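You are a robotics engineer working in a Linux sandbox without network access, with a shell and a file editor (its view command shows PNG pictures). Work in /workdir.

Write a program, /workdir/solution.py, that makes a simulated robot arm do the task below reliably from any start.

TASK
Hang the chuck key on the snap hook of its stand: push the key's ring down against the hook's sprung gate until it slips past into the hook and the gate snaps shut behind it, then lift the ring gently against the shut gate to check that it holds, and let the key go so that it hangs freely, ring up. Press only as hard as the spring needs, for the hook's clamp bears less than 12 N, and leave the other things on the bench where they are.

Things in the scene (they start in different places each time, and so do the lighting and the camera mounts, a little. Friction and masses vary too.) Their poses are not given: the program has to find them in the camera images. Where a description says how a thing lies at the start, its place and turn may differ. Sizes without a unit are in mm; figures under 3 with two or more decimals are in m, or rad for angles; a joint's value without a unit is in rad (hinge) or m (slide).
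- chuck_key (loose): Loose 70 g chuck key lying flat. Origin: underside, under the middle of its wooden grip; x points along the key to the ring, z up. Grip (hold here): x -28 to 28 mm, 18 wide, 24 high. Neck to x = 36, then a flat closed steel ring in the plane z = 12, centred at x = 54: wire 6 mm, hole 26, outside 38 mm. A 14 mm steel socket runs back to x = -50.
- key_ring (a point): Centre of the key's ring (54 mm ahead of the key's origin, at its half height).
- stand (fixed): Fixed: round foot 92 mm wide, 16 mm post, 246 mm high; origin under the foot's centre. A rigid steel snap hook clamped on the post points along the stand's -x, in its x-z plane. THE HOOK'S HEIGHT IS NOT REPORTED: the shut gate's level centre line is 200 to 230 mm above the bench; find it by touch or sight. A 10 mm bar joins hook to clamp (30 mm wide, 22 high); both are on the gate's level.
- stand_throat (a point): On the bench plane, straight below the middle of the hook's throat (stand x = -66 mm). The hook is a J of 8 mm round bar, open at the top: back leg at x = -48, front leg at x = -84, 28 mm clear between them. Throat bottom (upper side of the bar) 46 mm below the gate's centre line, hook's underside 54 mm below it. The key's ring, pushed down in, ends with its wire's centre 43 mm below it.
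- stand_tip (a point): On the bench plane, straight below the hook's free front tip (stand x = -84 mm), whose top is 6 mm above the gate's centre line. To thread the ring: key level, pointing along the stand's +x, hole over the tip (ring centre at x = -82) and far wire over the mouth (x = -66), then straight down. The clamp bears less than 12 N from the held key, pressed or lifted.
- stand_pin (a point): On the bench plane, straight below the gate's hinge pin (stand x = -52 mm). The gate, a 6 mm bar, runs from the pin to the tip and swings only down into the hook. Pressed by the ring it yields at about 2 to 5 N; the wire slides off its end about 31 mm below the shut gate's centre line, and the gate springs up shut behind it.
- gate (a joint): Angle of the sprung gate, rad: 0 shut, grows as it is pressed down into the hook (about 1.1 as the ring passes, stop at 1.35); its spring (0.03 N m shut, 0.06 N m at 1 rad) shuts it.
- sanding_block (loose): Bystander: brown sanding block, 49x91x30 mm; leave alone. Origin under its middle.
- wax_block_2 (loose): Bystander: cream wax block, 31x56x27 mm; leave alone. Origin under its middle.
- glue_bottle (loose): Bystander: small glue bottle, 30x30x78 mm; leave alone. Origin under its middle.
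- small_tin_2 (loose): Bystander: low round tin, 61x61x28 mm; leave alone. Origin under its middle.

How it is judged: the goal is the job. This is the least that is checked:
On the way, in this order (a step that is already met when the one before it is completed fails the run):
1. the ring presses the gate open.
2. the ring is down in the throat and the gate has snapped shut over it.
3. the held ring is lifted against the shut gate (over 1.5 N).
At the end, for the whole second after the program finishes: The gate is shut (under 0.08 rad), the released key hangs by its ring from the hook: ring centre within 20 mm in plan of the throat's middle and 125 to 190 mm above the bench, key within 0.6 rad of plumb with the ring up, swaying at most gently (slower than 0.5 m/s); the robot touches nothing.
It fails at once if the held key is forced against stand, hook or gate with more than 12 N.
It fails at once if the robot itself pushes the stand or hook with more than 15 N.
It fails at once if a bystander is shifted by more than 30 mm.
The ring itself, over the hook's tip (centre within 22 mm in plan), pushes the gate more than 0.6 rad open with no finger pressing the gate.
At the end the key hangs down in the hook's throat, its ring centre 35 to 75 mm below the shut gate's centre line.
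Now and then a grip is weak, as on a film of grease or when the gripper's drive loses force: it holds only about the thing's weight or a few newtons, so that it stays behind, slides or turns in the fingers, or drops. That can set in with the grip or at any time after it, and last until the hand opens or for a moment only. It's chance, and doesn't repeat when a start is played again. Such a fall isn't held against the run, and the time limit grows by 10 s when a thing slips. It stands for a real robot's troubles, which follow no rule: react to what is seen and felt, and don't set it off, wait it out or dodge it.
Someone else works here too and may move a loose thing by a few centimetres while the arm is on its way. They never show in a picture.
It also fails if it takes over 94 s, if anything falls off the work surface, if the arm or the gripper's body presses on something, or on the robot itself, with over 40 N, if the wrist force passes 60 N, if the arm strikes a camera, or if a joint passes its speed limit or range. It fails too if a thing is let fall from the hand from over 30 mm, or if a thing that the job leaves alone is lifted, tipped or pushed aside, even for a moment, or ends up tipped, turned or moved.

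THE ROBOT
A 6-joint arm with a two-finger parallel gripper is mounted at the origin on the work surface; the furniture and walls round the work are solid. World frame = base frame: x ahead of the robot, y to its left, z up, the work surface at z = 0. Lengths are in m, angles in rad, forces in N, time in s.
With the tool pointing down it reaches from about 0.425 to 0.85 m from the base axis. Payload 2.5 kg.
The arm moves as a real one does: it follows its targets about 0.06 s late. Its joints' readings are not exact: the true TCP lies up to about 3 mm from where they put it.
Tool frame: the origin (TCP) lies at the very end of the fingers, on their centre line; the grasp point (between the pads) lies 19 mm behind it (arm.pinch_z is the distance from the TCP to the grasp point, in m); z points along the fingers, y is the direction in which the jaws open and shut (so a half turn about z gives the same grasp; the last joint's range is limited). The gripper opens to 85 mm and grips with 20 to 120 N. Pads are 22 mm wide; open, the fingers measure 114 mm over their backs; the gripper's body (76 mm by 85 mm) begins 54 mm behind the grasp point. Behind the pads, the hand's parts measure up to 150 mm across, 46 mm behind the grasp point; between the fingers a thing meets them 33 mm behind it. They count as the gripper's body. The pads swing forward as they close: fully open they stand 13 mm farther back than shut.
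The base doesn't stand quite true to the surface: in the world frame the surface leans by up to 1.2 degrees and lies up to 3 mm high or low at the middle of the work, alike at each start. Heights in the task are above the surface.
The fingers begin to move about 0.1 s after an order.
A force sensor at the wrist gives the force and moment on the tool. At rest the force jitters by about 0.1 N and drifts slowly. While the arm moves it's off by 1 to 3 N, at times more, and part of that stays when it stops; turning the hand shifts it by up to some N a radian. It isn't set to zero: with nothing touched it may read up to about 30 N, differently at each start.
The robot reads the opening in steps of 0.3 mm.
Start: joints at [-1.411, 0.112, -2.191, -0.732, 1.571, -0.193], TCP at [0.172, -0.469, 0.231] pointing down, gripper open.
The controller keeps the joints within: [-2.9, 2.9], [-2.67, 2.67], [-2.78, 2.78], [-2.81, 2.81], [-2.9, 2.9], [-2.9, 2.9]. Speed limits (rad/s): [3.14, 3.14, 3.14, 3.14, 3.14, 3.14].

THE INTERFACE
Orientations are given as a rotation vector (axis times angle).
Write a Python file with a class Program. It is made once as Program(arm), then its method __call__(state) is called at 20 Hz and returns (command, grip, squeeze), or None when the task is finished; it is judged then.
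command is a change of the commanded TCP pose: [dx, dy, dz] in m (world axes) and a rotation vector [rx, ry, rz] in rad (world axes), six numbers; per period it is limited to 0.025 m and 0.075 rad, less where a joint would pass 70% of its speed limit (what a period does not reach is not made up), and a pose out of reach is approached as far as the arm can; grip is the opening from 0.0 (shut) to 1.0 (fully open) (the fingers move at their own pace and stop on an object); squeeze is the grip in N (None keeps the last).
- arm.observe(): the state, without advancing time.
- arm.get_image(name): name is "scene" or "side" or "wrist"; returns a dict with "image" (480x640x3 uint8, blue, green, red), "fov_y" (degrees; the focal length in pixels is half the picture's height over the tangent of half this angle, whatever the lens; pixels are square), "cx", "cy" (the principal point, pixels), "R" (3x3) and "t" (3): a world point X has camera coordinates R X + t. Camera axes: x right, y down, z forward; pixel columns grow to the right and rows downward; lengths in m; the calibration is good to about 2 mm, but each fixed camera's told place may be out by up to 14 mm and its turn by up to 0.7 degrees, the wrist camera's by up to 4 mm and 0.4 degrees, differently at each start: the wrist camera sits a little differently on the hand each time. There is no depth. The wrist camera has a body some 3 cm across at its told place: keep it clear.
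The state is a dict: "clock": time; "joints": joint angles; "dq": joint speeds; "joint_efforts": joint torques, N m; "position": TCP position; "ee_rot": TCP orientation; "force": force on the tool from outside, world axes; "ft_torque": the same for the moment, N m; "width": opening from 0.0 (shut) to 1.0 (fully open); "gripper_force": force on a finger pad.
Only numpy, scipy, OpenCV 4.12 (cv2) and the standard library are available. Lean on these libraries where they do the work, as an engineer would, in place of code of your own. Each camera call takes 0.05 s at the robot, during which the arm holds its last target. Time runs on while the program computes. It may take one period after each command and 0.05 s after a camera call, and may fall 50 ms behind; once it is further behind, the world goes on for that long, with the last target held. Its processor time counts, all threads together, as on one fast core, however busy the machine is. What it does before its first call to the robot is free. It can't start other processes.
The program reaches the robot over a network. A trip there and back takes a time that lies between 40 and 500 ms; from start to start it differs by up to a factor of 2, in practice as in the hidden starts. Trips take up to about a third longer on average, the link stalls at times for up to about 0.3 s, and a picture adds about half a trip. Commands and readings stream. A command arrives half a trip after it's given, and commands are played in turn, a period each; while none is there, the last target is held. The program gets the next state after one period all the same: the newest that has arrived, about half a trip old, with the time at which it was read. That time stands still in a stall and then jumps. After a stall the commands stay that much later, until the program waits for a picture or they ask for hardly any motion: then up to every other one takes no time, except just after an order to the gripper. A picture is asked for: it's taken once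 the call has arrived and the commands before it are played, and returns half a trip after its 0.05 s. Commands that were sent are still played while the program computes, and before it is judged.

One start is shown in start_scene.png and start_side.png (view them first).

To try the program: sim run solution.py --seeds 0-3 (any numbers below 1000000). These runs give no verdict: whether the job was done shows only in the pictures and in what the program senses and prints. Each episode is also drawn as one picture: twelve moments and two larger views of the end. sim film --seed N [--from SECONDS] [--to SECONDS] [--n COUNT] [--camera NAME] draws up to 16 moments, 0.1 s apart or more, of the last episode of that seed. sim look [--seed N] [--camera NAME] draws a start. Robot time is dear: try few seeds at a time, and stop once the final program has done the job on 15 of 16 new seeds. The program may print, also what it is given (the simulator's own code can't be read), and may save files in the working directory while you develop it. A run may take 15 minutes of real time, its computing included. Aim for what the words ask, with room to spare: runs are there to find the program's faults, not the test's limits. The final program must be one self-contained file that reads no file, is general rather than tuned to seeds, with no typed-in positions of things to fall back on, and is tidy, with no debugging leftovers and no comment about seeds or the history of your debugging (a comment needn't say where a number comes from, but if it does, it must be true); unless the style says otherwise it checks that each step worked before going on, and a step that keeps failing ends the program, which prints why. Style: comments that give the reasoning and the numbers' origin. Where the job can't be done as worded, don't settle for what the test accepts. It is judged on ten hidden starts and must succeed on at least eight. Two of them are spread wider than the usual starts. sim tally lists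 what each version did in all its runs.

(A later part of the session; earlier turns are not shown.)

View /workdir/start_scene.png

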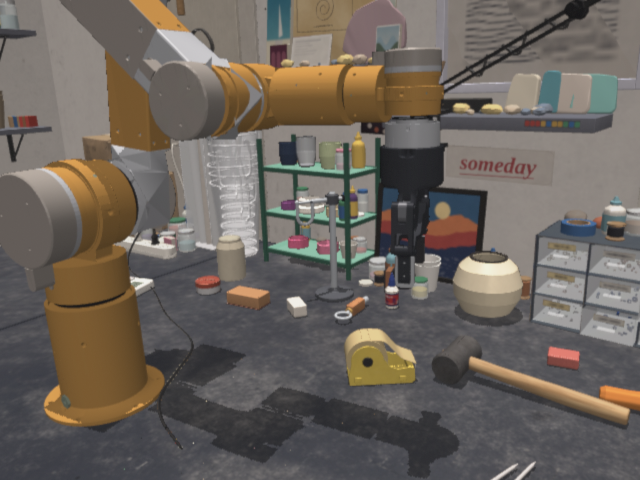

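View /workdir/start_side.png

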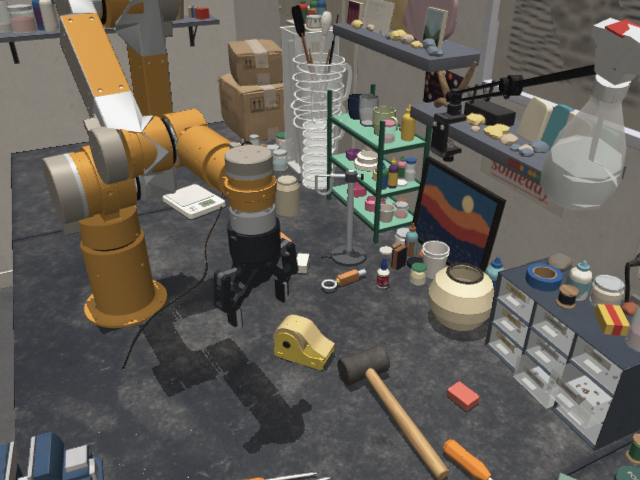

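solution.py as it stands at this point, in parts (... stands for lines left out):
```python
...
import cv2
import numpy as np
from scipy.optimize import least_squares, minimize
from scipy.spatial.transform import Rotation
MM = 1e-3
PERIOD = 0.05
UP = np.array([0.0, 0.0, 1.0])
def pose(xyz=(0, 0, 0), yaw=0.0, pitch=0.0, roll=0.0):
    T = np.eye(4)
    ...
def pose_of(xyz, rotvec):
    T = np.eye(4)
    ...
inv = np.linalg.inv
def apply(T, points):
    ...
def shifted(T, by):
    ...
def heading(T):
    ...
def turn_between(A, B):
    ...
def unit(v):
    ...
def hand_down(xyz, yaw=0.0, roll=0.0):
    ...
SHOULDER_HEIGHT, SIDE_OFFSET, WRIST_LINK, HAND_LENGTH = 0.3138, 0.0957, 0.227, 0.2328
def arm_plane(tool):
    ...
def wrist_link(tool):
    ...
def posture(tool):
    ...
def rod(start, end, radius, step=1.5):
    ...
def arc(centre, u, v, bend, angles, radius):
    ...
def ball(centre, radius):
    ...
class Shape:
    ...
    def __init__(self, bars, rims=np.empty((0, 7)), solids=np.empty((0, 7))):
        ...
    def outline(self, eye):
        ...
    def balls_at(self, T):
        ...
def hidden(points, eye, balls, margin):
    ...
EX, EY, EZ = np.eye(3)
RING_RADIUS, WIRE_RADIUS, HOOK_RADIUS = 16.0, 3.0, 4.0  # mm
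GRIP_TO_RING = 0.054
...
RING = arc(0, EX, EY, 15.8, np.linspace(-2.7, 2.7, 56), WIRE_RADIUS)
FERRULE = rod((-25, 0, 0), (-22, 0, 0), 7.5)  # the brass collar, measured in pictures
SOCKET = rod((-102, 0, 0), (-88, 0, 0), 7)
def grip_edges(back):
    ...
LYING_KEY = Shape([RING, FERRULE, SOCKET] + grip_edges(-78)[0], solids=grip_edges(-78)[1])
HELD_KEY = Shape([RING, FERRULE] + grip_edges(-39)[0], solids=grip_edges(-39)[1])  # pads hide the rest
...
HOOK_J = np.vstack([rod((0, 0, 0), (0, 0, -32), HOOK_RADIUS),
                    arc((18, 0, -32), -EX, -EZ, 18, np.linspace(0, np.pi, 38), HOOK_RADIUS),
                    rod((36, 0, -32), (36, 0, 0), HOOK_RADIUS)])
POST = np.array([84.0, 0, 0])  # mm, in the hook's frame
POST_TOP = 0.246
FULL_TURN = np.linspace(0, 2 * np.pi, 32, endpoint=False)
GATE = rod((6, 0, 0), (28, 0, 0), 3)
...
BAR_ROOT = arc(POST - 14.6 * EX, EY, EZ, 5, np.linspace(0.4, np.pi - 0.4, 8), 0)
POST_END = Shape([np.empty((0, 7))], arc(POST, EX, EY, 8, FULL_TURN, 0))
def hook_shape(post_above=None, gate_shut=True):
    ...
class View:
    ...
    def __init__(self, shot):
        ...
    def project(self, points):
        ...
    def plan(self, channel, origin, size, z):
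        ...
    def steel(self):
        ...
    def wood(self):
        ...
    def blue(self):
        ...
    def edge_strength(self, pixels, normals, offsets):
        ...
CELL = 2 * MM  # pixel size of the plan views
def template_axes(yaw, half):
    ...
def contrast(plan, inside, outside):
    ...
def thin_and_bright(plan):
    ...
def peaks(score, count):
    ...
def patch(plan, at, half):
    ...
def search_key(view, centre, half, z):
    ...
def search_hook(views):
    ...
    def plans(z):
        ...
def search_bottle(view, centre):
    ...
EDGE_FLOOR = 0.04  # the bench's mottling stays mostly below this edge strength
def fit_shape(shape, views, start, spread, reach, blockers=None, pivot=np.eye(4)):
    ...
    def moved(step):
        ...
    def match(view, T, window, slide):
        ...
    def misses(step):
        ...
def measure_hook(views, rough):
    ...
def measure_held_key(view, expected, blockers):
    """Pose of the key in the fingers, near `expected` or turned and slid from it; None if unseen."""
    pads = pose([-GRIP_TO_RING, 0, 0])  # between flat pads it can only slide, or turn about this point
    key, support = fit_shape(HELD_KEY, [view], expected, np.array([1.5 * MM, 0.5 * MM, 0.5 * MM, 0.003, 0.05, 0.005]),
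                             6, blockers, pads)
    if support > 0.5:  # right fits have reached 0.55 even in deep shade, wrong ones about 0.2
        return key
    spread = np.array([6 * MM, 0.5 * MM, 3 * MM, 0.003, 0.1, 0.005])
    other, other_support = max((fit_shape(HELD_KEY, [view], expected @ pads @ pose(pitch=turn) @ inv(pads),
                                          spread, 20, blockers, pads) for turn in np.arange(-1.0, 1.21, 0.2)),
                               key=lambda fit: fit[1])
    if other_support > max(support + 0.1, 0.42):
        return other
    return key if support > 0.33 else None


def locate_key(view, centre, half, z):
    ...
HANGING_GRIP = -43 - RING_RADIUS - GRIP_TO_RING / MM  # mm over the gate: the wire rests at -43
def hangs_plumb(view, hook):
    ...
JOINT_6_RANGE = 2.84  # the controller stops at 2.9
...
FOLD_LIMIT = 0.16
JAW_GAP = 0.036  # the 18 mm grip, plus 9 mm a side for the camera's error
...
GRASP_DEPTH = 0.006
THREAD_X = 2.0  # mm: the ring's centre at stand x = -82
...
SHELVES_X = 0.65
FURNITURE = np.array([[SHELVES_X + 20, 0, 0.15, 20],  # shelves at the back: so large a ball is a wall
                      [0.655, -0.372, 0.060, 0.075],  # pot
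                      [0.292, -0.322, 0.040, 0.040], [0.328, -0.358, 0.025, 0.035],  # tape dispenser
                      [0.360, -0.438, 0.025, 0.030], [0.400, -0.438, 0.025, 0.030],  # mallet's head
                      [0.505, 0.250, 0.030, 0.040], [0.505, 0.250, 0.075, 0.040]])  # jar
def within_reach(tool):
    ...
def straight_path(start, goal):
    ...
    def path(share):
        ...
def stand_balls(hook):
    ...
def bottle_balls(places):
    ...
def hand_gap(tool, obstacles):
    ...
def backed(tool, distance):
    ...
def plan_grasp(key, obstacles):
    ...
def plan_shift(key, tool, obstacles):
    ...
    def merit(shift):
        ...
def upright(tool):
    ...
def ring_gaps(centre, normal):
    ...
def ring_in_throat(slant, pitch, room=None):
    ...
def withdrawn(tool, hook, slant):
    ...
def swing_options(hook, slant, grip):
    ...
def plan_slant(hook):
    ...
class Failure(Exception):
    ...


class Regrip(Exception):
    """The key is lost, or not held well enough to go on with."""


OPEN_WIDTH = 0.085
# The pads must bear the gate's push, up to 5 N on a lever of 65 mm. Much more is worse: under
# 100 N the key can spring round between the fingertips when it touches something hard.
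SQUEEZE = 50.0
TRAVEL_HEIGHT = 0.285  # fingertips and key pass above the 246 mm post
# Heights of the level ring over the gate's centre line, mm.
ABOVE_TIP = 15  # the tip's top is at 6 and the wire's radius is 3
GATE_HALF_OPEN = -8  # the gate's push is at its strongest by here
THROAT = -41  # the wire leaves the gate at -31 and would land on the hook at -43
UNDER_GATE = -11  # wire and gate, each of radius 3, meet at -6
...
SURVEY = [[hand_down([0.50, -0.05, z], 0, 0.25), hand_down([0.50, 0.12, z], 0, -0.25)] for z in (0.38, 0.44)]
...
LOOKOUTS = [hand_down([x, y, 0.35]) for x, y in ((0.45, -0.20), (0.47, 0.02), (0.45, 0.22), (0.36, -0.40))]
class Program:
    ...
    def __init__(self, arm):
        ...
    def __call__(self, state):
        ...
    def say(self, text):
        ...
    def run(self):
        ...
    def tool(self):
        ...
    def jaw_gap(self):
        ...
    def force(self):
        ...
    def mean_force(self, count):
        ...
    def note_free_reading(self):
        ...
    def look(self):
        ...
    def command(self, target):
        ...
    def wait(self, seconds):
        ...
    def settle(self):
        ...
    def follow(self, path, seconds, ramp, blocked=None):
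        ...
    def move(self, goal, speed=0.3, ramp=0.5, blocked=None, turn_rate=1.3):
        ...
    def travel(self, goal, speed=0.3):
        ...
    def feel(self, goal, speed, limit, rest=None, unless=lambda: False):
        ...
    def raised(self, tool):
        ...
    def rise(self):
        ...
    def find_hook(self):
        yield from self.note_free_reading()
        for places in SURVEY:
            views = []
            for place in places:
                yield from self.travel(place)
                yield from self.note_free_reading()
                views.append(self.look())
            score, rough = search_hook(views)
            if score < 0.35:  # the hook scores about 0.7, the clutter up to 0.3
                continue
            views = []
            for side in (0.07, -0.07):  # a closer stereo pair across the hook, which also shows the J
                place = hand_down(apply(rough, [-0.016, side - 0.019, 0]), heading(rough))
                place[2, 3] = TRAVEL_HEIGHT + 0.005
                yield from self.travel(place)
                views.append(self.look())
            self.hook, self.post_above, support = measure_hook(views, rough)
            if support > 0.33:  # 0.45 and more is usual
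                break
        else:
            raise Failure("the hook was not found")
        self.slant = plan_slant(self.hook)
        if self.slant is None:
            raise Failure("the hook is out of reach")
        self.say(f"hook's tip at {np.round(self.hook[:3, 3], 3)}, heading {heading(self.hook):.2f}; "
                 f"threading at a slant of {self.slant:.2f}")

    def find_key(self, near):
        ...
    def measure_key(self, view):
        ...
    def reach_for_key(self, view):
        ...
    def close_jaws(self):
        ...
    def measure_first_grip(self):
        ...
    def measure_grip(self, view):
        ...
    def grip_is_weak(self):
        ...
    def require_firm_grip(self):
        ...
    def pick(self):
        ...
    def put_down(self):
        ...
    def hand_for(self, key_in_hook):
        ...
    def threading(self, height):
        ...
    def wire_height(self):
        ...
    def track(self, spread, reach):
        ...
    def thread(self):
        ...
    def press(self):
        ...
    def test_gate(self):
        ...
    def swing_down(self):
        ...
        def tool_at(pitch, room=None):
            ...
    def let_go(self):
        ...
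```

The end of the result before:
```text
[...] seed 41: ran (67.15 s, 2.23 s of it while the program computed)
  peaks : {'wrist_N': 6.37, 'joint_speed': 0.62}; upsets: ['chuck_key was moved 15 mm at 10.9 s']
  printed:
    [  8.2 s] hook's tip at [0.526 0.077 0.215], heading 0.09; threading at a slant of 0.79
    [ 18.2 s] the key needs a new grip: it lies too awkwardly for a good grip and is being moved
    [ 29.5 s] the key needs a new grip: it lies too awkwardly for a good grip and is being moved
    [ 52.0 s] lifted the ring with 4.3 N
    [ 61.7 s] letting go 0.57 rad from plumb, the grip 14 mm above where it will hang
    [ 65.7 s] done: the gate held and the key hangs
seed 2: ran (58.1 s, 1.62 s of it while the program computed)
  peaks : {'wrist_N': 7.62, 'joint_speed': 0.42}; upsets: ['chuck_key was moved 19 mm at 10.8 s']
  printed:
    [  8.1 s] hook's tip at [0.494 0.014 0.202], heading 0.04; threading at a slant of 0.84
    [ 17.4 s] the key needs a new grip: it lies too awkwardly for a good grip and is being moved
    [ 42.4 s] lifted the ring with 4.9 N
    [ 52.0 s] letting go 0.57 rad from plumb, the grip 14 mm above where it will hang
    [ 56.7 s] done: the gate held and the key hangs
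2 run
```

```bash
cd /workdir; python3 an.py 41 fits 4 | head -16
```

View /workdir/m.png

```bash
cd /workdir; cat solution.py
```

```text
  8.2 v3 hook  q=0.65 [525.9  77.  214.8   5.1   0.3  -0.2] d [-0.3 -1.1  0.8] 
  8.2 v3 end   q=0.48 [526.2  76.9 242.    5.1   0.3  -0.2] d [ 0.1 -0.2 -4. ] 
  8.2 v3 hook  q=0.65 [526.   77.  214.9   5.    0.4  -0.1] d [0.1 0.  0.1] 
  9.9 v4 lying q=0.95 [ 587.5 -286.     8.5   55.7   -0.1    0.2] d [-0.5  0.5 -3.5] 
  9.9 v4 lying q=0.96 [ 587.5 -286.     8.3   55.7   -0.2    0.1] d [-0.5  0.4 -3.7] 
  9.9 v4 lying q=0.96 [ 587.5 -286.     8.3   55.7   -0.2    0.1] d [-0.5  0.4 -3.7] 
 12.4 v5 lying q=0.63 [ 587.5 -299.9   10.7   47.3    0.1   -0.1] d [-2.   0.1  2.4] 
 12.4 v5 lying q=0.63 [ 587.4 -299.9   10.8   53.3    0.2   -0. ] d [-2.   0.1  2.5] 
 12.4 v5 lying q=0.85 [ 587.5 -300.    10.6   55.5    0.1   -0.1] d [-1.9  0.1  2.2] 
 15.2 v6 lying q=0.56 [ 587.2 -299.9   10.9   53.8    0.3    0. ] d [-0.3  0.1  0.4] 
 15.2 v6 lying q=0.79 [ 587.3 -299.9   10.7   55.5    0.2   -0.1] d [-0.2  0.   0.2] 
 15.2 v6 lying q=0.79 [ 587.3 -299.9   10.8   55.6    0.1   -0.1] d [-0.2  0.   0.2] 
 17.1 v7 lying q=0.54 [ 586.9 -299.8   11.7   51.5    0.3   -0.1] d [-0.4  0.1  1. ] 
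 17.1 v7 lying q=0.72 [ 587.  -299.8   11.5   55.5    0.1   -0.2] d [-0.3  0.1  0.7] 
 17.1 v7 lying q=0.71 [ 587.  -299.8   11.5   55.5    0.1   -0.2] d [-0.3  0.1  0.7] 
 21.4 v8 lying q=0.69 [ 550.1 -301.1   12.    46.     0.    -0.1] d [0.5 1.  0.2]
```

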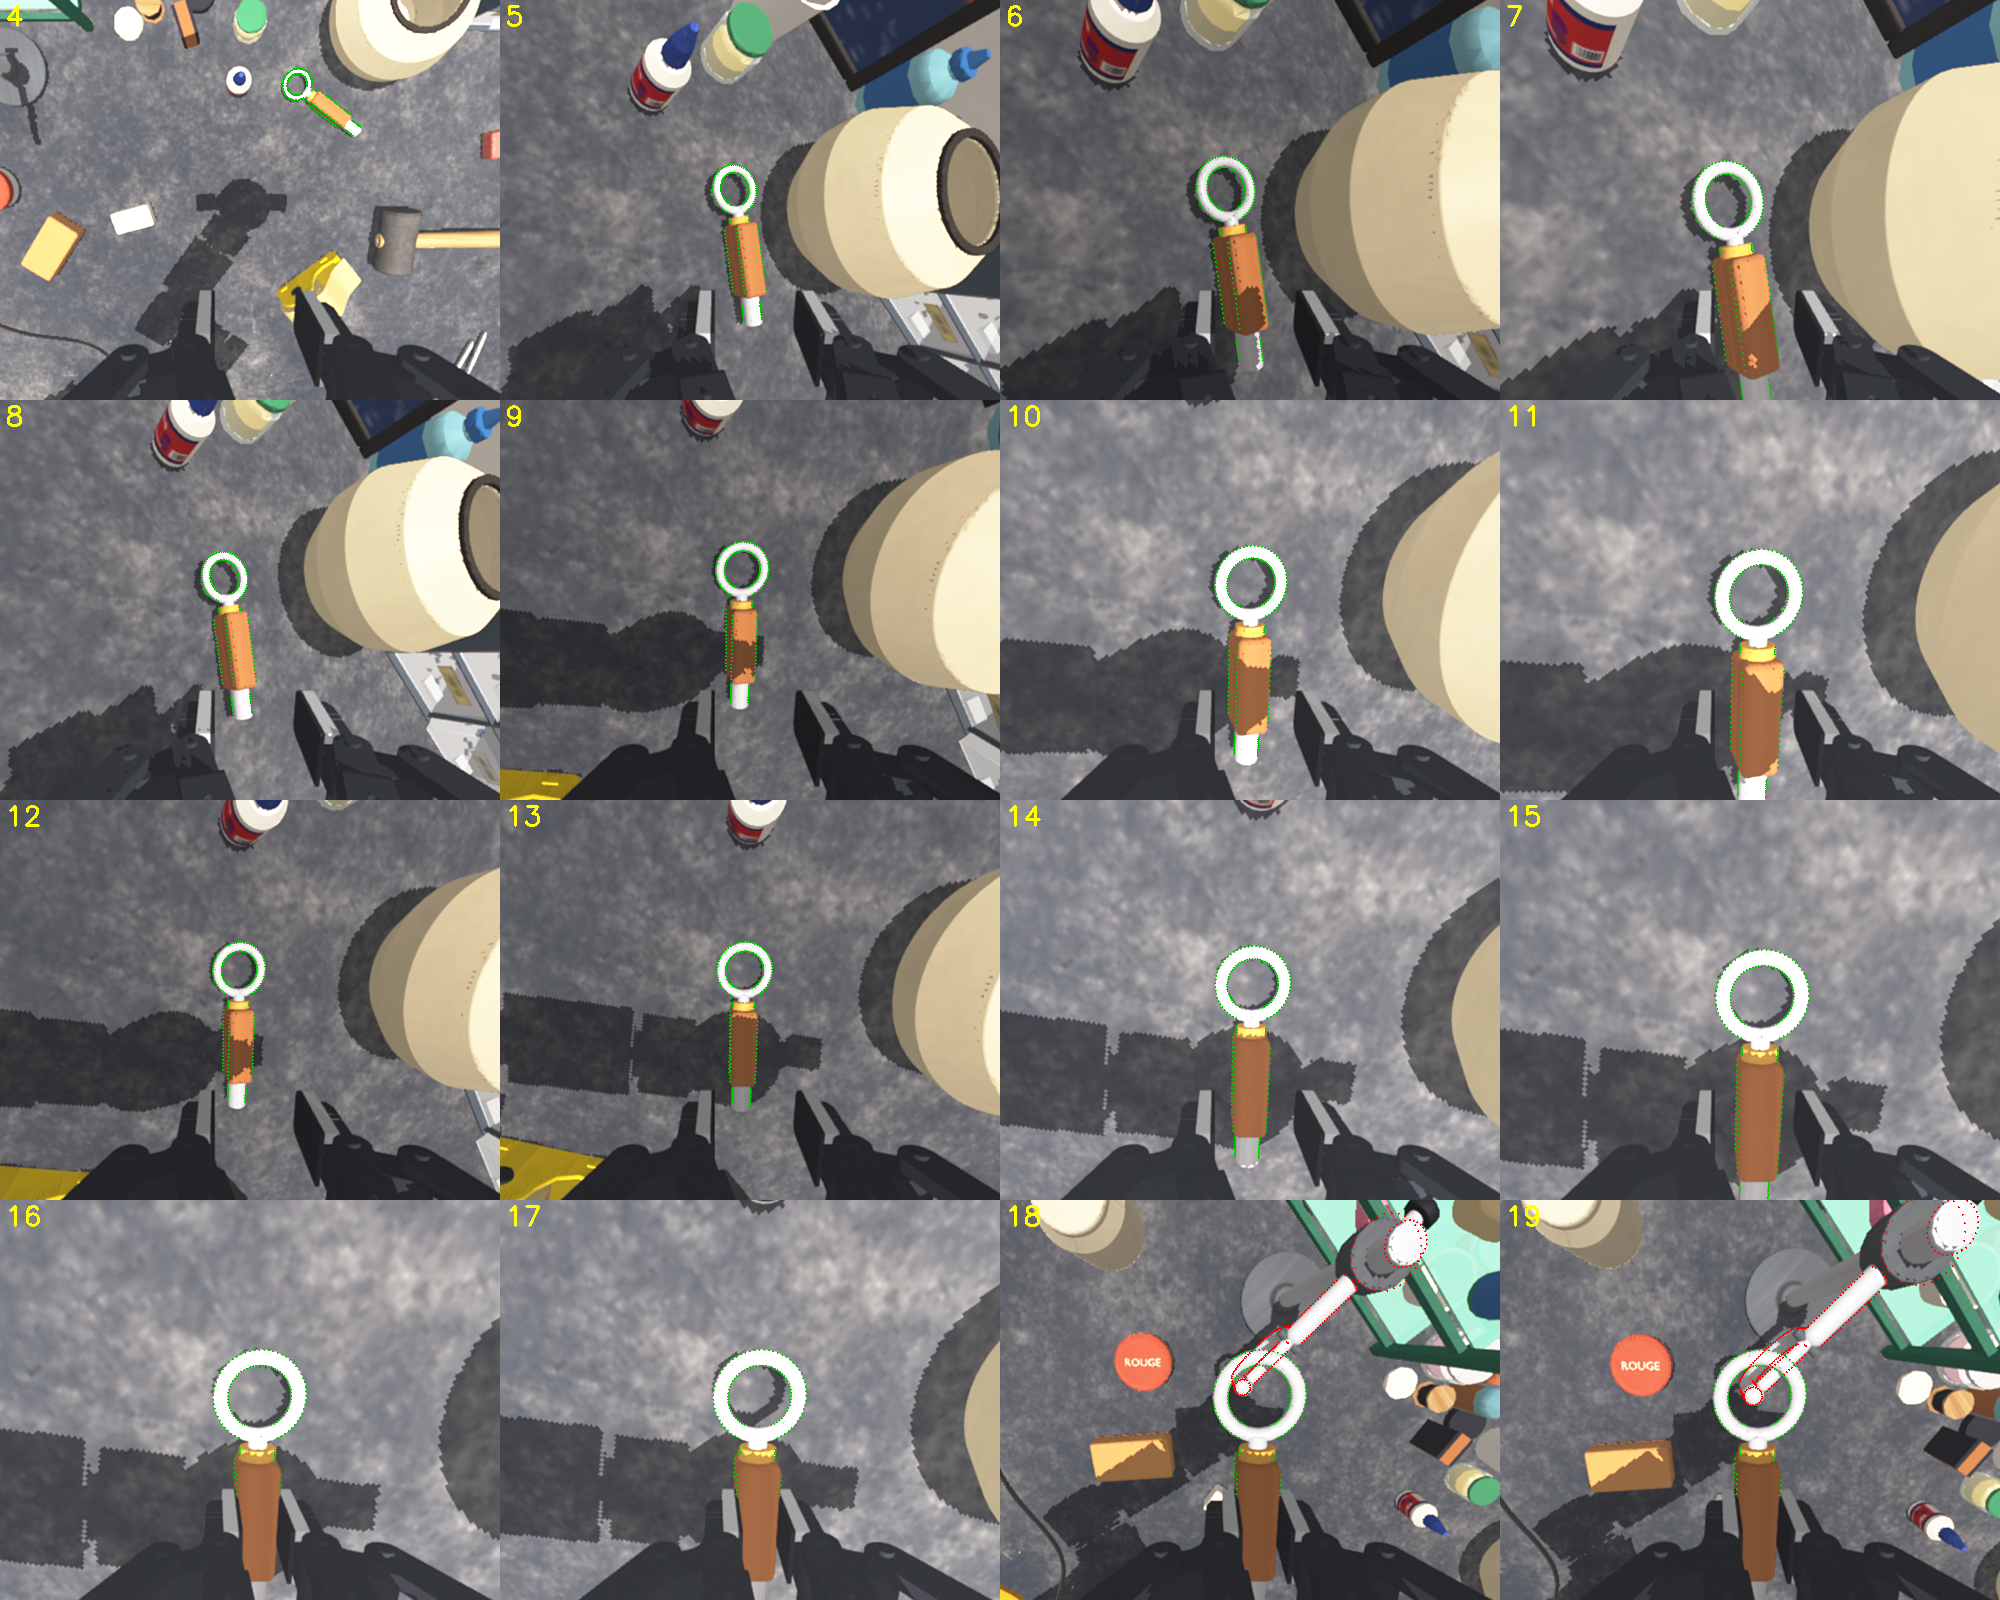

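```text
"""Hang the chuck key on the snap hook of its stand.

Plan: survey the bench with the wrist camera, pick the key up with the camera over its ring,
push the ring past the gate, lift it against the shut gate, swing the key down towards plumb
about its ring, and let go.

Why the camera is over the ring: ring and hook then show in the same picture, so the errors of
the camera's mount and of the joint readings (several mm each) drop out of their offset.

Why the key is threaded at a slant (seen from above): a key let go level would swing its grip
70 mm down, so the hand tilts first. This arm cannot tilt its hand outwards that close to its
base, but it can tilt it sideways. The ring is round, so threading is the same at any slant.

Poses are 4x4 matrices. Frames: "key" has its origin at the ring's centre, "hook" has its origin
on the gate's centre line at the hook's tip; their axes are those of the task's key and stand.
Dimensions come from the task's description unless a comment says otherwise.
"""
import cv2
import numpy as np
from scipy.optimize import least_squares, minimize
from scipy.spatial.transform import Rotation

MM = 1e-3
PERIOD = 0.05
UP = np.array([0.0, 0.0, 1.0])


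# ---------------------------------------------------------------------------------- geometry

def pose(xyz=(0, 0, 0), yaw=0.0, pitch=0.0, roll=0.0):
    T = np.eye(4)
    T[:3, :3] = Rotation.from_euler("ZYX", [yaw, pitch, roll]).as_matrix()
    T[:3, 3] = xyz
    return T


def pose_of(xyz, rotvec):
    T = np.eye(4)
    T[:3, :3] = cv2.Rodrigues(np.array(rotvec, float))[0]
    T[:3, 3] = xyz
    return T


inv = np.linalg.inv


def apply(T, points):
    return np.asarray(points) @ T[:3, :3].T + T[:3, 3]


def shifted(T, by):
    return pose(by) @ T


def heading(T):
    return np.arctan2(T[1, 0], T[0, 0])


def turn_between(A, B):
    return Rotation.from_matrix(B[:3, :3] @ A[:3, :3].T).as_rotvec()


def unit(v):
    return v / (np.linalg.norm(v, axis=-1, keepdims=True) + 1e-12)


def hand_down(xyz, yaw=0.0, roll=0.0):
    """Tool pose with the fingers down and the camera's side (tool x) towards `yaw`."""
    return pose(xyz, yaw, 0.0, np.pi + roll)


# Link lengths, fitted to logged joint angles and TCP poses (the fit is exact).
SHOULDER_HEIGHT, SIDE_OFFSET, WRIST_LINK, HAND_LENGTH = 0.3138, 0.0957, 0.227, 0.2328


def arm_plane(tool):
    """The wrist's centre, and level unit vectors along and across the plane the arm folds in."""
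    wrist = apply(tool, [0, 0, -HAND_LENGTH])
    swing = np.arctan2(wrist[1], wrist[0]) - np.arcsin(SIDE_OFFSET / np.hypot(*wrist[:2]))
    return wrist, np.array([np.cos(swing), np.sin(swing), 0]), np.array([-np.sin(swing), np.cos(swing), 0])


def wrist_link(tool):
    """The wrist's centre, and the direction in which the long wrist link runs up to it."""
    wrist, _, side = arm_plane(tool)
    return wrist, unit(np.cross(tool[:3, 2], side))


def posture(tool):
    """For a tool pose: the first wrist joint's radius and height, and joints 5 and 6."""
    _, out, side = arm_plane(tool)
    wrist, link = wrist_link(tool)
    first = wrist - WRIST_LINK * link
    return first @ out, first[2], np.arccos(-tool[:3, 2] @ side), np.arctan2(-link @ tool[:3, 1], link @ tool[:3, 0])


# ------------------------------------------------------------------------------ shape models

def rod(start, end, radius, step=1.5):
    """Rows of (point, tangent, radius) along a straight round bar, all in mm."""
    start, end = np.array(start, float), np.array(end, float)
    points = np.linspace(start, end, int(np.linalg.norm(end - start) / step) + 2)
    return np.c_[points, np.tile(unit(end - start), (len(points), 1)), np.full(len(points), radius)]


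def arc(centre, u, v, bend, angles, radius):
    """The same along a circle of radius `bend` in the plane of the axes u and v."""
    c, s = np.cos(angles)[:, None], np.sin(angles)[:, None]
    return np.c_[centre + bend * (c * u + s * v), c * v - s * u, np.full(len(angles), radius)]


def ball(centre, radius):
    """A ball's outline is that of short bars through its centre in all directions."""
    return arc(centre, EX, EY, 0.0, np.linspace(0, np.pi, 12, endpoint=False), radius)


class Shape:
    """What a thing shows to the camera: outlines of round bars, and sharp rims."""

    def __init__(self, bars, rims=np.empty((0, 7)), solids=np.empty((0, 7))):
        bars = np.vstack(bars)
        rows = np.vstack([bars, bars, rims])
        self.points, self.tangents, self.radii = rows[:, :3] * MM, rows[:, 3:6], rows[:, 6] * MM
        self.sides = np.r_[np.ones(len(bars)), -np.ones(len(bars)), -np.ones(len(rims))]
        self.balls = np.vstack([bars, solids])[:, [0, 1, 2, 6]] * MM

    def outline(self, eye):
        """Outline points, tangents and outward normals, seen from `eye` (all in the shape's frame)."""
        out = self.sides[:, None] * unit(np.cross(self.tangents, self.points - eye))
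        points = self.points + self.radii[:, None] * out
        seen = ~hidden(points, eye, self.balls, -0.3 * MM)
        return points[seen], self.tangents[seen], out[seen]

    def balls_at(self, T):
        return np.c_[apply(T, self.balls[:, :3]), self.balls[:, 3]]


def hidden(points, eye, balls, margin):
    """Which points lie inside or behind one of the balls (x, y, z, radius), grown by `margin`."""
    rays, centres = points - eye, balls[:, :3] - eye
    along = np.minimum(unit(rays) @ centres.T, np.linalg.norm(rays, axis=1)[:, None])
    miss = (centres ** 2).sum(axis=1) - 2 * along * (unit(rays) @ centres.T) + along ** 2
    return (miss < (balls[:, 3] + margin) ** 2).any(axis=1)


EX, EY, EZ = np.eye(3)
RING_RADIUS, WIRE_RADIUS, HOOK_RADIUS = 16.0, 3.0, 4.0  # mm
GRIP_TO_RING = 0.054
# In pictures the ring is a polygon, a little inside its nominal circle. With 15.8 mm its
# distance from the camera agrees with the height at which it is felt to touch the gate.
RING = arc(0, EX, EY, 15.8, np.linspace(-2.7, 2.7, 56), WIRE_RADIUS)
FERRULE = rod((-25, 0, 0), (-22, 0, 0), 7.5)  # the brass collar, measured in pictures
SOCKET = rod((-102, 0, 0), (-88, 0, 0), 7)


def grip_edges(back):
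    """The wooden grip as four bars along its rounded edges, and balls that fill it."""
    edges = [rod((back, y, z), (-30, y, z), 3, 3) for y in (-6, 6) for z in (-9, 9)]
    return edges, np.vstack([rod((-76, 0, z), (-33, 0, z), 8.8, 3) for z in (-6, 0, 6)])


LYING_KEY = Shape([RING, FERRULE, SOCKET] + grip_edges(-78)[0], solids=grip_edges(-78)[1])
HELD_KEY = Shape([RING, FERRULE] + grip_edges(-39)[0], solids=grip_edges(-39)[1])  # pads hide the rest

# The J runs from the tip down the front leg, round the throat and up the back leg.
HOOK_J = np.vstack([rod((0, 0, 0), (0, 0, -32), HOOK_RADIUS),
                    arc((18, 0, -32), -EX, -EZ, 18, np.linspace(0, np.pi, 38), HOOK_RADIUS),
                    rod((36, 0, -32), (36, 0, 0), HOOK_RADIUS)])
POST = np.array([84.0, 0, 0])  # mm, in the hook's frame
POST_TOP = 0.246
FULL_TURN = np.linspace(0, 2 * np.pi, 32, endpoint=False)
GATE = rod((6, 0, 0), (28, 0, 0), 3)
# Where the 10 mm bar enters the dark clamp: the sharpest cue for the hook's place along x.
BAR_ROOT = arc(POST - 14.6 * EX, EY, EZ, 5, np.linspace(0.4, np.pi - 0.4, 8), 0)
POST_END = Shape([np.empty((0, 7))], arc(POST, EX, EY, 8, FULL_TURN, 0))


def hook_shape(post_above=None, gate_shut=True):
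    """The hook with its clamp and, if its height over the gate (m) is known, the post's end."""
    bars = [HOOK_J, ball((0, 0, 2), 4), rod((36, 0, 0), (66, 0, 0), 5)] + [GATE] * gate_shut
    rims = [BAR_ROOT, arc(POST + 11 * EZ, EX, EY, 15, FULL_TURN, 0)]
    if post_above is None:
        return Shape(bars, np.vstack(rims))
    rims.append(arc(POST + post_above / MM * EZ, EX, EY, 8, FULL_TURN, 0))
    return Shape(bars, np.vstack(rims), rod(POST, POST + (post_above / MM - 8) * EZ, 7.5))


# ------------------------------------------------------------------------------------ vision

class View:
    """One calibrated picture."""

    def __init__(self, shot):
        self.camera = np.eye(4)  # world to camera
        self.camera[:3, :3], self.camera[:3, 3] = shot["R"], shot["t"]
        self.eye = inv(self.camera)[:3, 3]
        f = shot["image"].shape[0] / 2 / np.tan(np.radians(shot["fov_y"]) / 2)
        self.K = np.array([[f, 0, shot["cx"]], [0, f, shot["cy"]], [0, 0, 1]])
        self.bgr = cv2.GaussianBlur(shot["image"].astype(np.float32), (0, 0), 0.6)

    def project(self, points):
        p = apply(self.camera, points) @ self.K.T
        return p[:, :2] / p[:, 2:]

    def plan(self, channel, origin, size, z):
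        """A channel redrawn as seen from straight above, true to scale at the height z."""
        to_world = np.array([[CELL, 0, origin[0]], [0, CELL, origin[1]], [0, 0, z], [0, 0, 1]])
        return cv2.warpPerspective(channel, self.K @ self.camera[:3] @ to_world, size,
                                   flags=cv2.INTER_LINEAR | cv2.WARP_INVERSE_MAP)

    def steel(self):
        """Bright and colourless; logarithmic, so that contrast is the same in light and shade."""
        low, high = self.bgr.min(axis=2), self.bgr.max(axis=2)
        return np.log(np.maximum(1.5 * low - 0.5 * high, 0.4 * low) + 20)

    def wood(self):
        """1 for the grip's orange, in light or shade; 0 for grey, yellow and green."""
        b, g, r = cv2.split(self.bgr)
        return np.clip((np.minimum(r - b, 4 * (r - g)) / (r + 20) - 0.15) / 0.25, 0, 1) * (g > b)

    def blue(self):
        b, g, r = cv2.split(self.bgr)
        return (b > 1.5 * np.maximum(g, r) + 10).astype(np.float32)

    def edge_strength(self, pixels, normals, offsets):
        """Relative colour change per pixel across an outline, at each offset along its normal."""
        at = (pixels[:, None] + offsets[:, None] * normals[:, None]).astype(np.float32)
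        along = (normals[:, None, ::-1] * [1, -1]).astype(np.float32)
        profile = sum(cv2.remap(self.bgr, at + k * along, None, cv2.INTER_LINEAR,
                                borderMode=cv2.BORDER_REPLICATE) for k in (-1, 0, 1)) / 3
        slope = np.gradient(profile, offsets, axis=1)
        strength = np.linalg.norm(slope, axis=2) / (np.linalg.norm(profile, axis=2).mean(axis=1)[:, None] + 30)
        # Key and hook are mostly brighter than what lies behind them.
        return strength * np.where(slope.sum(axis=2) < 0, 1.0, 0.5)


CELL = 2 * MM  # pixel size of the plan views


def template_axes(yaw, half):
    """x and y (mm) of a square template's pixels, in axes turned by `yaw`."""
    u, v = np.meshgrid(*2 * [np.arange(-half, half + 1) * CELL / MM])
    return u * np.cos(yaw) + v * np.sin(yaw), v * np.cos(yaw) - u * np.sin(yaw)


def contrast(plan, inside, outside):
    """For every place in a plan view: the mean under one mask minus the mean under another."""
    return cv2.filter2D(plan, -1, (inside / inside.sum() - outside / outside.sum()).astype(np.float32))


def thin_and_bright(plan):
    """1 where something narrower than 18 mm is clearly (65%) brighter than its surroundings."""
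    disc = cv2.getStructuringElement(cv2.MORPH_ELLIPSE, (9, 9))
    return np.clip(cv2.morphologyEx(plan, cv2.MORPH_TOPHAT, disc) / 0.5, 0, 1)


def peaks(score, count):
    """(row, column) of the highest local maxima."""
    found = np.argwhere(score == cv2.dilate(score, np.ones((9, 9))))
    return found[np.argsort(-score[tuple(found.T)])[:count]]


def patch(plan, at, half):
    return cv2.getRectSubPix(plan, (2 * half + 1, 2 * half + 1), (float(at[1]), float(at[0])))


def search_key(view, centre, half, z):
    """Rough pose of the lying key: a bright ring with an orange bar beside it. Score 0 to 1."""
    origin, size = np.asarray(centre[:2]) - half, (int(2 * half / CELL),) * 2
    r = np.hypot(*template_axes(0, 13))
    rings = contrast(thin_and_bright(view.plan(view.steel(), origin, size, z)),
                     abs(r - RING_RADIUS) < 2, (abs(r - 23) < 2) | (r < 10))
    wood = view.plan(view.wood(), origin, size, z + 0.006)
    candidates = [(at, patch(wood, at, 42)) for at in peaks(rings, 12)]
    best = (0.0, None)
    for yaw in np.radians(np.arange(0, 360, 3)):
        x, y = template_axes(yaw, 42)
        along = abs(x + GRIP_TO_RING / MM) < 26
        grip, flanks = along & (abs(y) < 7), along & (abs(abs(y) - 18) < 4)
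        for at, around in candidates:
            score = max(rings[tuple(at)], 0) * (around[grip].mean() - around[flanks].mean())
            if score > best[0]:
                best = (score, pose([*(origin + CELL * at[::-1]), z], yaw))
    return best


def search_hook(views):
    """Rough pose of the hook: the post's bright top, with a bright bar running out below it.

    Only at the true height do the views agree. Score 0 to 1.
    """
    origin, size = np.array([0.33, -0.30]), (210, 350)  # the bench in front of the robot
    steel = [view.steel() for view in views]
    r = np.hypot(*template_axes(0, 8))

    def plans(z):
        return [view.plan(channel, origin, size, z) for view, channel in zip(views, steel)]

    tops = np.max([np.mean([np.tanh(2 * contrast(plan, r < 7, abs(r - 12) < 2.5))
                            for plan in plans(POST_TOP + lean)], axis=0)
                   for lean in (-0.006, 0, 0.006)], axis=0)
    levels = np.arange(0.194, 0.240, 0.005)  # 200 to 230 mm, and the bench's lean
    layers = [np.mean([thin_and_bright(plan) for plan in plans(z)], axis=0) for z in levels]
    places = peaks(tops, 40)
    around = np.array([[patch(layer, at, 52) for layer in layers] for at in places])
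    best = (0.0, None)
    for yaw in np.radians(np.arange(-80, 81, 2)):
        x, y = template_axes(yaw, 52)
        off_bar = np.hypot(x - np.clip(x, -85, -19), y)
        bar = around[..., off_bar < 3].mean(axis=2) - around[..., (abs(off_bar - 10) < 3) & (x < -19)].mean(axis=2)
        score = bar * tops[tuple(places.T)].clip(0)[:, None]
        i, j = np.unravel_index(score.argmax(), score.shape)
        if score[i, j] > best[0]:
            best = (score[i, j], pose([*(origin + CELL * places[i][::-1]), levels[j]], yaw) @ pose(-POST * MM))
    return best


def search_bottle(view, centre):
    """Places (x, y) of blue blobs near `centre` of about the size of the glue bottle's nozzle."""
    origin = np.asarray(centre[:2]) - 0.16
    plan = view.plan(view.blue(), origin, (160, 160), 0.062)  # the nozzle's middle, judged in pictures
    _, _, stats, middles = cv2.connectedComponentsWithStats((plan > 0.5).astype(np.uint8))
    area = stats[:, cv2.CC_STAT_AREA] * (CELL / MM) ** 2
    return origin + CELL * middles[(area > 40) & (area < 600)]


EDGE_FLOOR = 0.04  # the bench's mottling stays mostly below this edge strength


def fit_shape(shape, views, start, spread, reach, blockers=None, pivot=np.eye(4)):
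    """Refine a pose until the shape's outline lies on the edges in the pictures.

    spread: how far `start` may be out, as (x, y, z, roll, pitch, yaw) about `pivot` in the
    shape's own axes. reach: how far to search in the pictures, in pixels. blockers: balls
< truncated lines 335-824 >
        if self.slant is None:
            raise Failure("the hook is out of reach")
        self.say(f"hook's tip at {np.round(self.hook[:3, 3], 3)}, heading {heading(self.hook):.2f}; "
                 f"threading at a slant of {self.slant:.2f}")

    def find_key(self, near):
        """Look for the key from above, first where it is thought to be. Returns the view of it."""
        yield from self.rise()
        for place in sorted(LOOKOUTS, key=lambda place: np.linalg.norm(place[:2, 3] - near[:2])):
            yield from self.travel(place)
            view = self.look()
            key = locate_key(view, [SHELVES_X - 0.24, view.eye[1]], 0.24, 0.012)
            if key is not None:
                self.key = key
                return view
        raise Failure("the key is nowhere to be seen on the bench")

    def measure_key(self, view):
        """Update the lying key's pose; returns how far its ends have moved, or None if unseen."""
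        key = locate_key(view, self.key[:3, 3], 0.13, self.key[2, 3])
        if key is None:
            return None
        ends = [[0, 0, 0], [-0.1, 0, 0]]
        moved = np.linalg.norm((apply(key, ends) - apply(self.key, ends))[:, :2], axis=1).max()
        self.key = key
        return moved

    # ---- gripping

    def reach_for_key(self, view):
        """Bring the open fingers round the key's grip. False if the key has to be found anew.

        Somebody may move things, so each stage looks again and starts over if the key has moved.
        """
        stages = [(0.10, 0.02), (0.035, 0.006), (0.0, 0.004)]  # height over the grasp, move allowed
        stage, bottles = 0, []
        for _ in range(10):
            if stage < 2:  # lower down the camera may no longer see the bottle
                seen = search_bottle(view, self.key[:3, 3])
                bottles = seen if len(seen) else bottles
            self.obstacles = obstacles = np.vstack([stand_balls(self.hook), bottle_balls(bottles), FURNITURE])
            tool, gap = plan_grasp(self.key, obstacles)
            if gap < -0.006:  # the boxes round the hand have corners that the hand has not
                raise Failure("the key lies where the hand cannot get at it")
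            height, allowed = stages[stage]
            if stage == 0:
                path = straight_path(self.target, backed(tool, height))[0]
                if min(hand_gap(path(share), obstacles) for share in np.linspace(0, 1, 12)) < min(gap, 0.02):
                    yield from self.rise()
                    yield from self.move(self.raised(tool))
                yield from self.travel(backed(tool, height))
                yield from self.note_free_reading()
            elif (yield from self.feel(backed(tool, height), 0.1 if stage == 1 and gap > 0.015 else 0.035, 7.0)):
                self.say("the fingers met something on the way down")
                if self.target[2, 3] > tool[2, 3] + 0.005:  # any lower, it is the bench: deep enough
                    allowed = -1
                yield from self.travel(backed(self.target, 0.002))
            view = self.look()
            moved = self.measure_key(view)
            if moved is None:
                return False
            if moved > allowed:
                self.say(f"the key is {moved / MM:.0f} mm from where it was seen; reaching again")
                if stage:
                    yield from self.move(backed(self.target, 0.10 - height))
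                stage = 0
            elif stage < 2:
                stage += 1
            else:
                return True
        return False

    def close_jaws(self):
        self.grasp = self.target
        self.grip = self.first_grip = inv(self.tool()) @ self.key
        self.opening, self.squeeze = 0.0, SQUEEZE
        for tick in range(30):
            yield np.zeros(6)
            if tick > 5 and self.state["gripper_force"] > 0.8 * SQUEEZE:
                break
        yield from self.wait(0.1)

    def measure_first_grip(self):
        if not 0.013 < self.jaw_gap() < 0.0205:  # 18 mm, less what the pads give
            raise Regrip(f"the jaws stopped at {self.jaw_gap() / MM:.0f} mm")
        # The pads have centred the key and squared it up; its place along them remains.
        middle = apply(self.grip, [-GRIP_TO_RING, 0, 0]) * [1, 0, 1]
        guess = pose(middle, 0, -np.arcsin(self.grip[2, 0]), np.pi) @ pose([GRIP_TO_RING, 0, 0])
        view = self.look()
        key, support = fit_shape(HELD_KEY, [view], self.tool() @ guess,
                                 np.array([4 * MM, 4 * MM, 4 * MM, 0.005, 0.005, 0.02]), 20)
        if support < 0.45:
            raise Regrip("it does not sit square in the jaws")
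        self.grip = self.first_grip = inv(self.tool()) @ key

    def measure_grip(self, view):
        """Update the key's pose in the hand."""
        if self.jaw_gap() < 0.008:
            raise Regrip("it has fallen out of the fingers")
        key = measure_held_key(view, self.tool() @ self.grip, hook_shape().balls_at(self.hook))
        if key is None:
            raise Regrip("it has moved far in the fingers")
        self.grip = inv(self.tool()) @ key

    def grip_is_weak(self):
        return self.state["gripper_force"] < 0.6 * SQUEEZE

    def require_firm_grip(self):
        moved = np.linalg.norm((self.grip - self.first_grip)[:3, 3])
        if moved > 0.006:  # the pads alone let the ring yield about 0.5 mm per N
            raise Regrip(f"its ring has moved {moved / MM:.0f} mm in the fingers")
        if self.grip_is_weak():
            raise Regrip("the gripper has lost its force")

    def pick(self):
        """Grip the key and lift it a little; raises Regrip unless it is then held well."""
        self.opening = JAW_GAP / OPEN_WIDTH
        view = self.look() if self.key is not None else None
        for _ in range(3):
            if view is None or self.measure_key(view) is None:
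                view = yield from self.find_key(LOOKOUTS[0][:3, 3] if self.key is None else self.target[:3, 3])
            if (yield from self.reach_for_key(view)):
                break
            view = None
        else:
            raise Failure("could not get the fingers round the key")
        yield from self.close_jaws()
        if not upright(self.target) or abs(self.key[2, :2]).max() > 0.1:
            # Such a grip is shallow and askew, good only for moving the key to a better place:
            # where it was first gripped, or else a little to one side.
            if self.home is None:
                self.grasp = shifted(self.target, plan_shift(self.key, self.target, self.obstacles))
            else:
                self.grasp = self.home @ inv(self.grip)
            yield from self.move(shifted(self.target, UP * 0.006), 0.1)
            raise Regrip("it lies too awkwardly for a good grip and is being moved")
        self.measure_first_grip()
        if self.home is None:
            self.home = self.tool() @ self.grip
        self.require_firm_grip()
        yield from self.travel(backed(self.target, 0.025), 0.1)
        self.measure_grip(self.look())
        self.require_firm_grip()

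    def put_down(self):
        """Lay the key on the bench, if it is still in the hand, and open the hand above it."""
        if self.jaw_gap() > 0.008:
            if np.linalg.norm((self.target - self.grasp)[:3, 3]) > 0.04:
                yield from self.rise()
                yield from self.move(self.raised(self.grasp))
                yield from self.travel(backed(self.grasp, 0.09))  # a key that has turned reaches 73 mm down
                self.squeeze = 20.0  # lets the bench push a turned key flat
            yield from self.feel(shifted(self.grasp, UP * 0.001), 0.04, 9.0)
            self.key = self.grasp @ self.first_grip
        self.opening = JAW_GAP / OPEN_WIDTH
        yield from self.wait(0.5)
        yield from self.travel(backed(self.target, max(0.11 - self.target[2, 3], 0)))

    # ---- hanging

    def hand_for(self, key_in_hook):
        return self.hook @ key_in_hook @ inv(self.grip)

    def threading(self, height):
        """Tool pose that holds the level ring round the tip, `height` mm above the gate."""
        return self.hand_for(pose(np.array([THREAD_X, 0, height]) * MM, self.slant))

    def wire_height(self):
        """Height (mm) over the gate's centre line of the part of the ring that is inside the hook."""
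        wire = apply(inv(self.hook) @ self.tool() @ self.grip, RING[:, :3] * MM)
        return wire[np.argmax(wire[:, 0] - 3 * abs(wire[:, 1])), 2] / MM

    def track(self, spread, reach):
        """Measure the key in the hand and the hook's place (to within `spread` mm) in one picture."""
        view = self.look()
        self.measure_grip(view)
        hook, support = fit_shape(hook_shape(self.post_above), [view], self.hook,
                                  np.r_[np.array(spread) * MM, 1e-3, 1e-3, 1e-3], reach,
                                  HELD_KEY.balls_at(self.tool() @ self.grip))
        if support > 0.3:
            self.hook = hook
        return support > 0.3

    def thread(self):
        """Carry the key to the hook and get its ring behind the gate; True if the gate passed its test."""
        yield from self.rise()
        yield from self.move(self.raised(self.threading(0)))
        yield from self.travel(self.threading(40))
        # The hand has turned since the hook was measured, and the camera mount's error with it.
        seen = self.track((4, 4, 1), 14)
        self.require_firm_grip()
        for _ in range(3):
            yield from self.travel(self.threading(ABOVE_TIP), 0.1)
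            seen = self.track((1.5, 1.5, 0.7), 5) if seen else self.track((4, 4, 1), 16)
            self.require_firm_grip()
            if not seen:
                continue
            if (yield from self.press()):
                tested = yield from self.test_gate()
                if tested is not None:
                    return tested
            self.say("the ring did not get behind the gate; trying again")
        raise Failure("the hook could not be seen well, or the ring not be brought behind the gate")

    def press(self):
        """Push the ring down into the throat. True if it is behind the gate, else it is taken out."""
        free = yield from self.mean_force(2)
        trouble = None
        try:
            # The gate takes up to 5 N and the clamp bears 12. Pausing with the gate half open
            # shows whether the grip bears its push, while the key can still be taken out again.
            for depth in (GATE_HALF_OPEN, THROAT):
                stopped = yield from self.feel(self.threading(depth), 0.022, 7.5, free, self.grip_is_weak)
                self.measure_grip(self.look())
                if self.wire_height() < -34:
                    return True
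                self.require_firm_grip()
                if stopped:
                    break
        except Regrip as why:
            trouble = why
        # An open gate only ever pushes the ring up; a pull downwards means that it has shut over it.
        if (yield from self.move(shifted(self.target, UP * 0.06), 0.02, 0.3, lambda: free[2] - self.force()[2] > 3.0)):
            yield self.command(self.tool())
            return True
        if trouble:
            raise trouble
        return False

    def test_gate(self):
        """Lift the ring against the gate.

        True if the gate is shut above it and holds, False if the grip gives way, and None if
        nothing stops the ring.
        """
        for _ in range(3):
            under = self.threading(UNDER_GATE)
            if not within_reach(under) or hand_gap(under, stand_balls(self.hook)) < 0.002:
                break
            yield from self.feel(under, 0.035, 5.0)
            free = yield from self.mean_force(5)
            # The held ring yields 0.5 mm per N, so at 3 mm/s the pull ends near 4.5 N: well
            # between the 1.5 N that are asked for and the clamp's 12 N.
            yield from self.move(shifted(self.target, UP * 0.011), 0.003, 0.1,
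                                 lambda: free[2] - self.force()[2] > 3.0 or np.linalg.norm(self.force() - free) > 5.5)
            pull = free[2] - (yield from self.mean_force(7))[2]
            self.say(f"lifted the ring with {pull:.1f} N")
            if pull > 2.5:
                return True
            try:
                self.measure_grip(self.look())
            except Regrip:
                break
            if self.wire_height() > -3:
                return None
            # The key has turned in the fingers. Take the load off, then level it for another try.
            yield from self.feel(shifted(self.target, -UP * 0.008), 0.03, 6.0)
        return False

    def swing_down(self):
        """Turn the key about its ring towards plumb, and lower the ring nearly onto the hook."""
        def tool_at(pitch, room=None):
            return self.hand_for(ring_in_throat(self.slant, pitch, room)[0])

        yield from self.feel(tool_at(0), 0.04, 7.5)
        self.track((1, 1, 1), 4)
        final = max(swing_options(self.hook, self.slant, self.grip), default=(0, 0))[1]
        pitch, touches = 0.0, 0
        while pitch < final - 0.01 and touches < 3:
            # Steps of at most 0.3 rad: a 4 mm error in the pivot then moves the ring only 1.2 mm.
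            step = (final - pitch) / np.ceil((final - pitch) / 0.3)
            yield from self.move(tool_at(pitch), 0.03, 0.15, turn_rate=0.3)
            rest = self.force()
            touched = yield from self.follow(lambda share: tool_at(pitch + share * step), step / 0.35, 0.5,
                                             lambda: np.linalg.norm(self.force() - rest) > 4.5)
            yield from self.settle()
            self.track((1.5, 1.5, 1.5), 6)
            if touched:
                self.say("the ring touched the hook during the swing")
                touches += 1
                pitch = np.arcsin((inv(self.hook) @ self.tool() @ self.grip)[2, 0])
            else:
                pitch += step
        yield from self.feel(tool_at(pitch, 1.2), 0.01, 2.5)
        height = apply(inv(self.hook) @ self.tool() @ self.grip, [-GRIP_TO_RING, 0, 0])[2] / MM
        self.say(f"letting go {np.pi / 2 - pitch:.2f} rad from plumb, "
                 f"the grip {height - HANGING_GRIP:.0f} mm above where it will hang")

    def let_go(self):
        """Open, draw back, and watch the key until it hangs nearly still."""
        self.opening = 0.06 / OPEN_WIDTH
        yield from self.wait(0.4)
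        yield from self.travel(withdrawn(self.target, self.hook, self.slant), 0.15)
        calm = 0
        for _ in range(40):
            calm = calm + 1 if hangs_plumb(self.look(), self.hook) else 0
            if calm == 6:  # about a second, nearly two swings of a pendulum this long
                return
            yield from self.wait(0.05)
        raise Failure("the key is not seen to hang plumb from the hook")
```

```bash
cd /workdir; python3 - <<'E'
def edit(fn,pairs):
    s=open(fn).read()
    for p in pairs:
        if len(p)==2:
            assert s.count(p[0])==1,p[0]; s=s.replace(*p)
        else:
            i=s.index(p[0]); j=s.index(p[1],i); s=s[:i]+p[2]+s[j:]
    open(fn,'w').write(s)
edit('p1.py',[
("def hook_shape(post_above=None, gate_shut=True):","def hook_shape(post_above=None):"),
("rod((36, 0, 0), (66, 0, 0), 5)] + [GATE] * gate_shut","rod((36, 0, 0), (66, 0, 0), 5), GATE]"),
("def grip_edges(back):","# The J runs",'''def key_shape(back, *more):
    """The key, its grip (as four bars along its rounded edges) taken from x = `back` forwards."""
    edges = [rod((back, y, z), (-30, y, z), 3, 3) for y in (-6, 6) for z in (-9, 9)]
    filling = np.vstack([rod((-76, 0, z), (-33, 0, z), 8.8, 3) for z in (-6, 0, 6)])
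    return Shape([RING, FERRULE, *edges, *more], solids=filling)


LYING_KEY = key_shape(-78, SOCKET)
HELD_KEY = key_shape(-39)  # the pads hide the rest

'''),
("felt to touch the gate.","felt to meet the gate from above."),
("UP = np.array([0.0, 0.0, 1.0])\n","EX, EY, EZ = np.eye(3)\nUP = EZ\ninv = np.linalg.inv\n"),
("inv = np.linalg.inv\n\n\ndef apply","def apply"),
("EX, EY, EZ = np.eye(3)\nRING_RADIUS","RING_RADIUS"),
("# ------------------------------------------------------------------------------------ vision\n\n","""# ------------------------------------------------------------------------------------ vision

CELL = 2 * MM  # pixel size of the plan views
EDGE_FLOOR = 0.04  # weaker edges are ignored; set by eye against the bench's mottling


"""),
("CELL = 2 * MM  # pixel size of the plan views\n\n\ndef template","def template"),
("EDGE_FLOOR = 0.04  # the bench's mottling stays mostly below this edge strength\n\n\n",""),
])
edit('p2.py',[
("Much more is worse: under\n# 100 N the key can","Much more is worse: at\n# 100 N the key can"),
("  # right fits have reached 0.55 even in deep shade, wrong ones about 0.2","  # a right fit gets 0.55 or more even in deep shade, a wrong one about 0.2"),
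("            if not within_reach(under) or hand_gap(under, stand_balls(self.hook)) < 0.002:\n","            if not self.fits(under):\n"),
("    def threading(self","""    def fits(self, tool):
        \"\"\"Whether the hand can go there; not so if the key has turned far in the fingers.\"\"\"
        return within_reach(tool) and hand_gap(tool, stand_balls(self.hook)) > 0.002

    def threading(self"""),
("        yield from self.feel(tool_at(0), 0.04, 7.5)","    def let_go",'''        def touching():
            return np.linalg.norm(self.force() - free) > 4.5

        if not self.fits(tool_at(0)):
            raise Regrip("the key has turned too far in the fingers to be swung")
        yield from self.feel(tool_at(0), 0.04, 7.5)
        self.track((1, 1, 1), 4)
        pitch, touches = 0.0, 0
        while touches < 3:
            # Planned anew at each step, in case the key has turned in the fingers.
            left = max(swing_options(self.hook, self.slant, self.grip), default=(0, 0))[1] - pitch
            if left < 0.05:
                break
            # Steps of at most 0.3 rad: a 4 mm error in the pivot then moves the ring only 1.2 mm.
            step = left / np.ceil(left / 0.3)
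            free = self.force()
            touched = ((yield from self.move(tool_at(pitch), 0.03, 0.15, touching, 0.3))
                       or (yield from self.follow(lambda share: tool_at(pitch + share * step), step / 0.35, 0.5, touching)))
            yield from self.settle()
            self.track((1.5, 1.5, 1.5), 6)
            pitch = np.arcsin(self.key_in_hook()[2, 0])
            if touched:
                self.say("the ring touched the hook during the swing")
                touches += 1
        yield from self.feel(tool_at(pitch, 1.2), 0.01, 2.5)
        height = apply(self.key_in_hook(), [-GRIP_TO_RING, 0, 0])[2] / MM
        self.say(f"letting go {np.pi / 2 - pitch:.2f} rad from plumb, "
                 f"the grip {height - HANGING_GRIP:.0f} mm above where it will hang")

'''),
("    def hand_for(self","    def key_in_hook(self):\n        return inv(self.hook) @ self.tool() @ self.grip\n\n    def hand_for(self"),
("apply(inv(self.hook) @ self.tool() @ self.grip, RING","apply(self.key_in_hook(), RING"),
("# the hook scores about 0.7, the clutter up to 0.3","# the hook scores about 0.7"),
])
E
cat p1.py p2.py > solution.py; python3 -m pyflakes solution.py 2>&1 | head; awk 'length>125' solution.py; python3 - <<'E'
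from solution import *
import pickle,glob
sc=[];nb=[];gp=[]
for f in sorted(glob.glob('data/r[0-9]*.pkl')):
    D=pickle.load(open(f,'rb'))
    if 'find_hook' not in D['st'][5][3]: continue
    V=[View(v) for v in D['views'][:5]]
    sc.append(search_hook(V[:2])[0]); nb.append(len(search_bottle(V[4],[.53,-.2])))
    T=[r for r in D['st'] if r[3].startswith('test_gate')]
    if T:
        r=T[0];gp.append((hand_gap(r[2],stand_balls(r[4]))*1e3,(inv(r[4])@r[2]@r[5])[2,3]*1e3))
print(np.round(sc,2),nb);print(np.round(gp,1).T)
E
```

```text
[0.66 0.67 0.76 0.73 0.75 0.69 0.72 0.73 0.79 0.55 0.6  0.68 0.66 0.7
 0.67 0.66 0.78 0.72 0.76 0.68 0.77 0.77 0.68 0.75 0.75 0.75 0.78 0.67
 0.78] [1, 1, 1, 1, 1, 1, 1, 1, 1, 1, 1, 1, 1, 1, 1, 1, 1, 1, 1, 1, 1, 1, 1, 1, 1, 1, 1, 1, 1]
[[ 24.8  24.6  25.7  25.   24.   24.2  24.6  25.1  25.5  24.7  27.1  23.9
   25.1  25.   24.8  24.6  24.6  24.1  25.5  25.3]
 [-41.6 -41.3 -41.1 -41.3 -41.6 -41.2 -41.2 -41.2 -41.7 -41.2 -40.1 -41.5
  -41.5 -41.6 -40.7 -41.1 -41.4 -41.3 -41.3 -42.4]]
```

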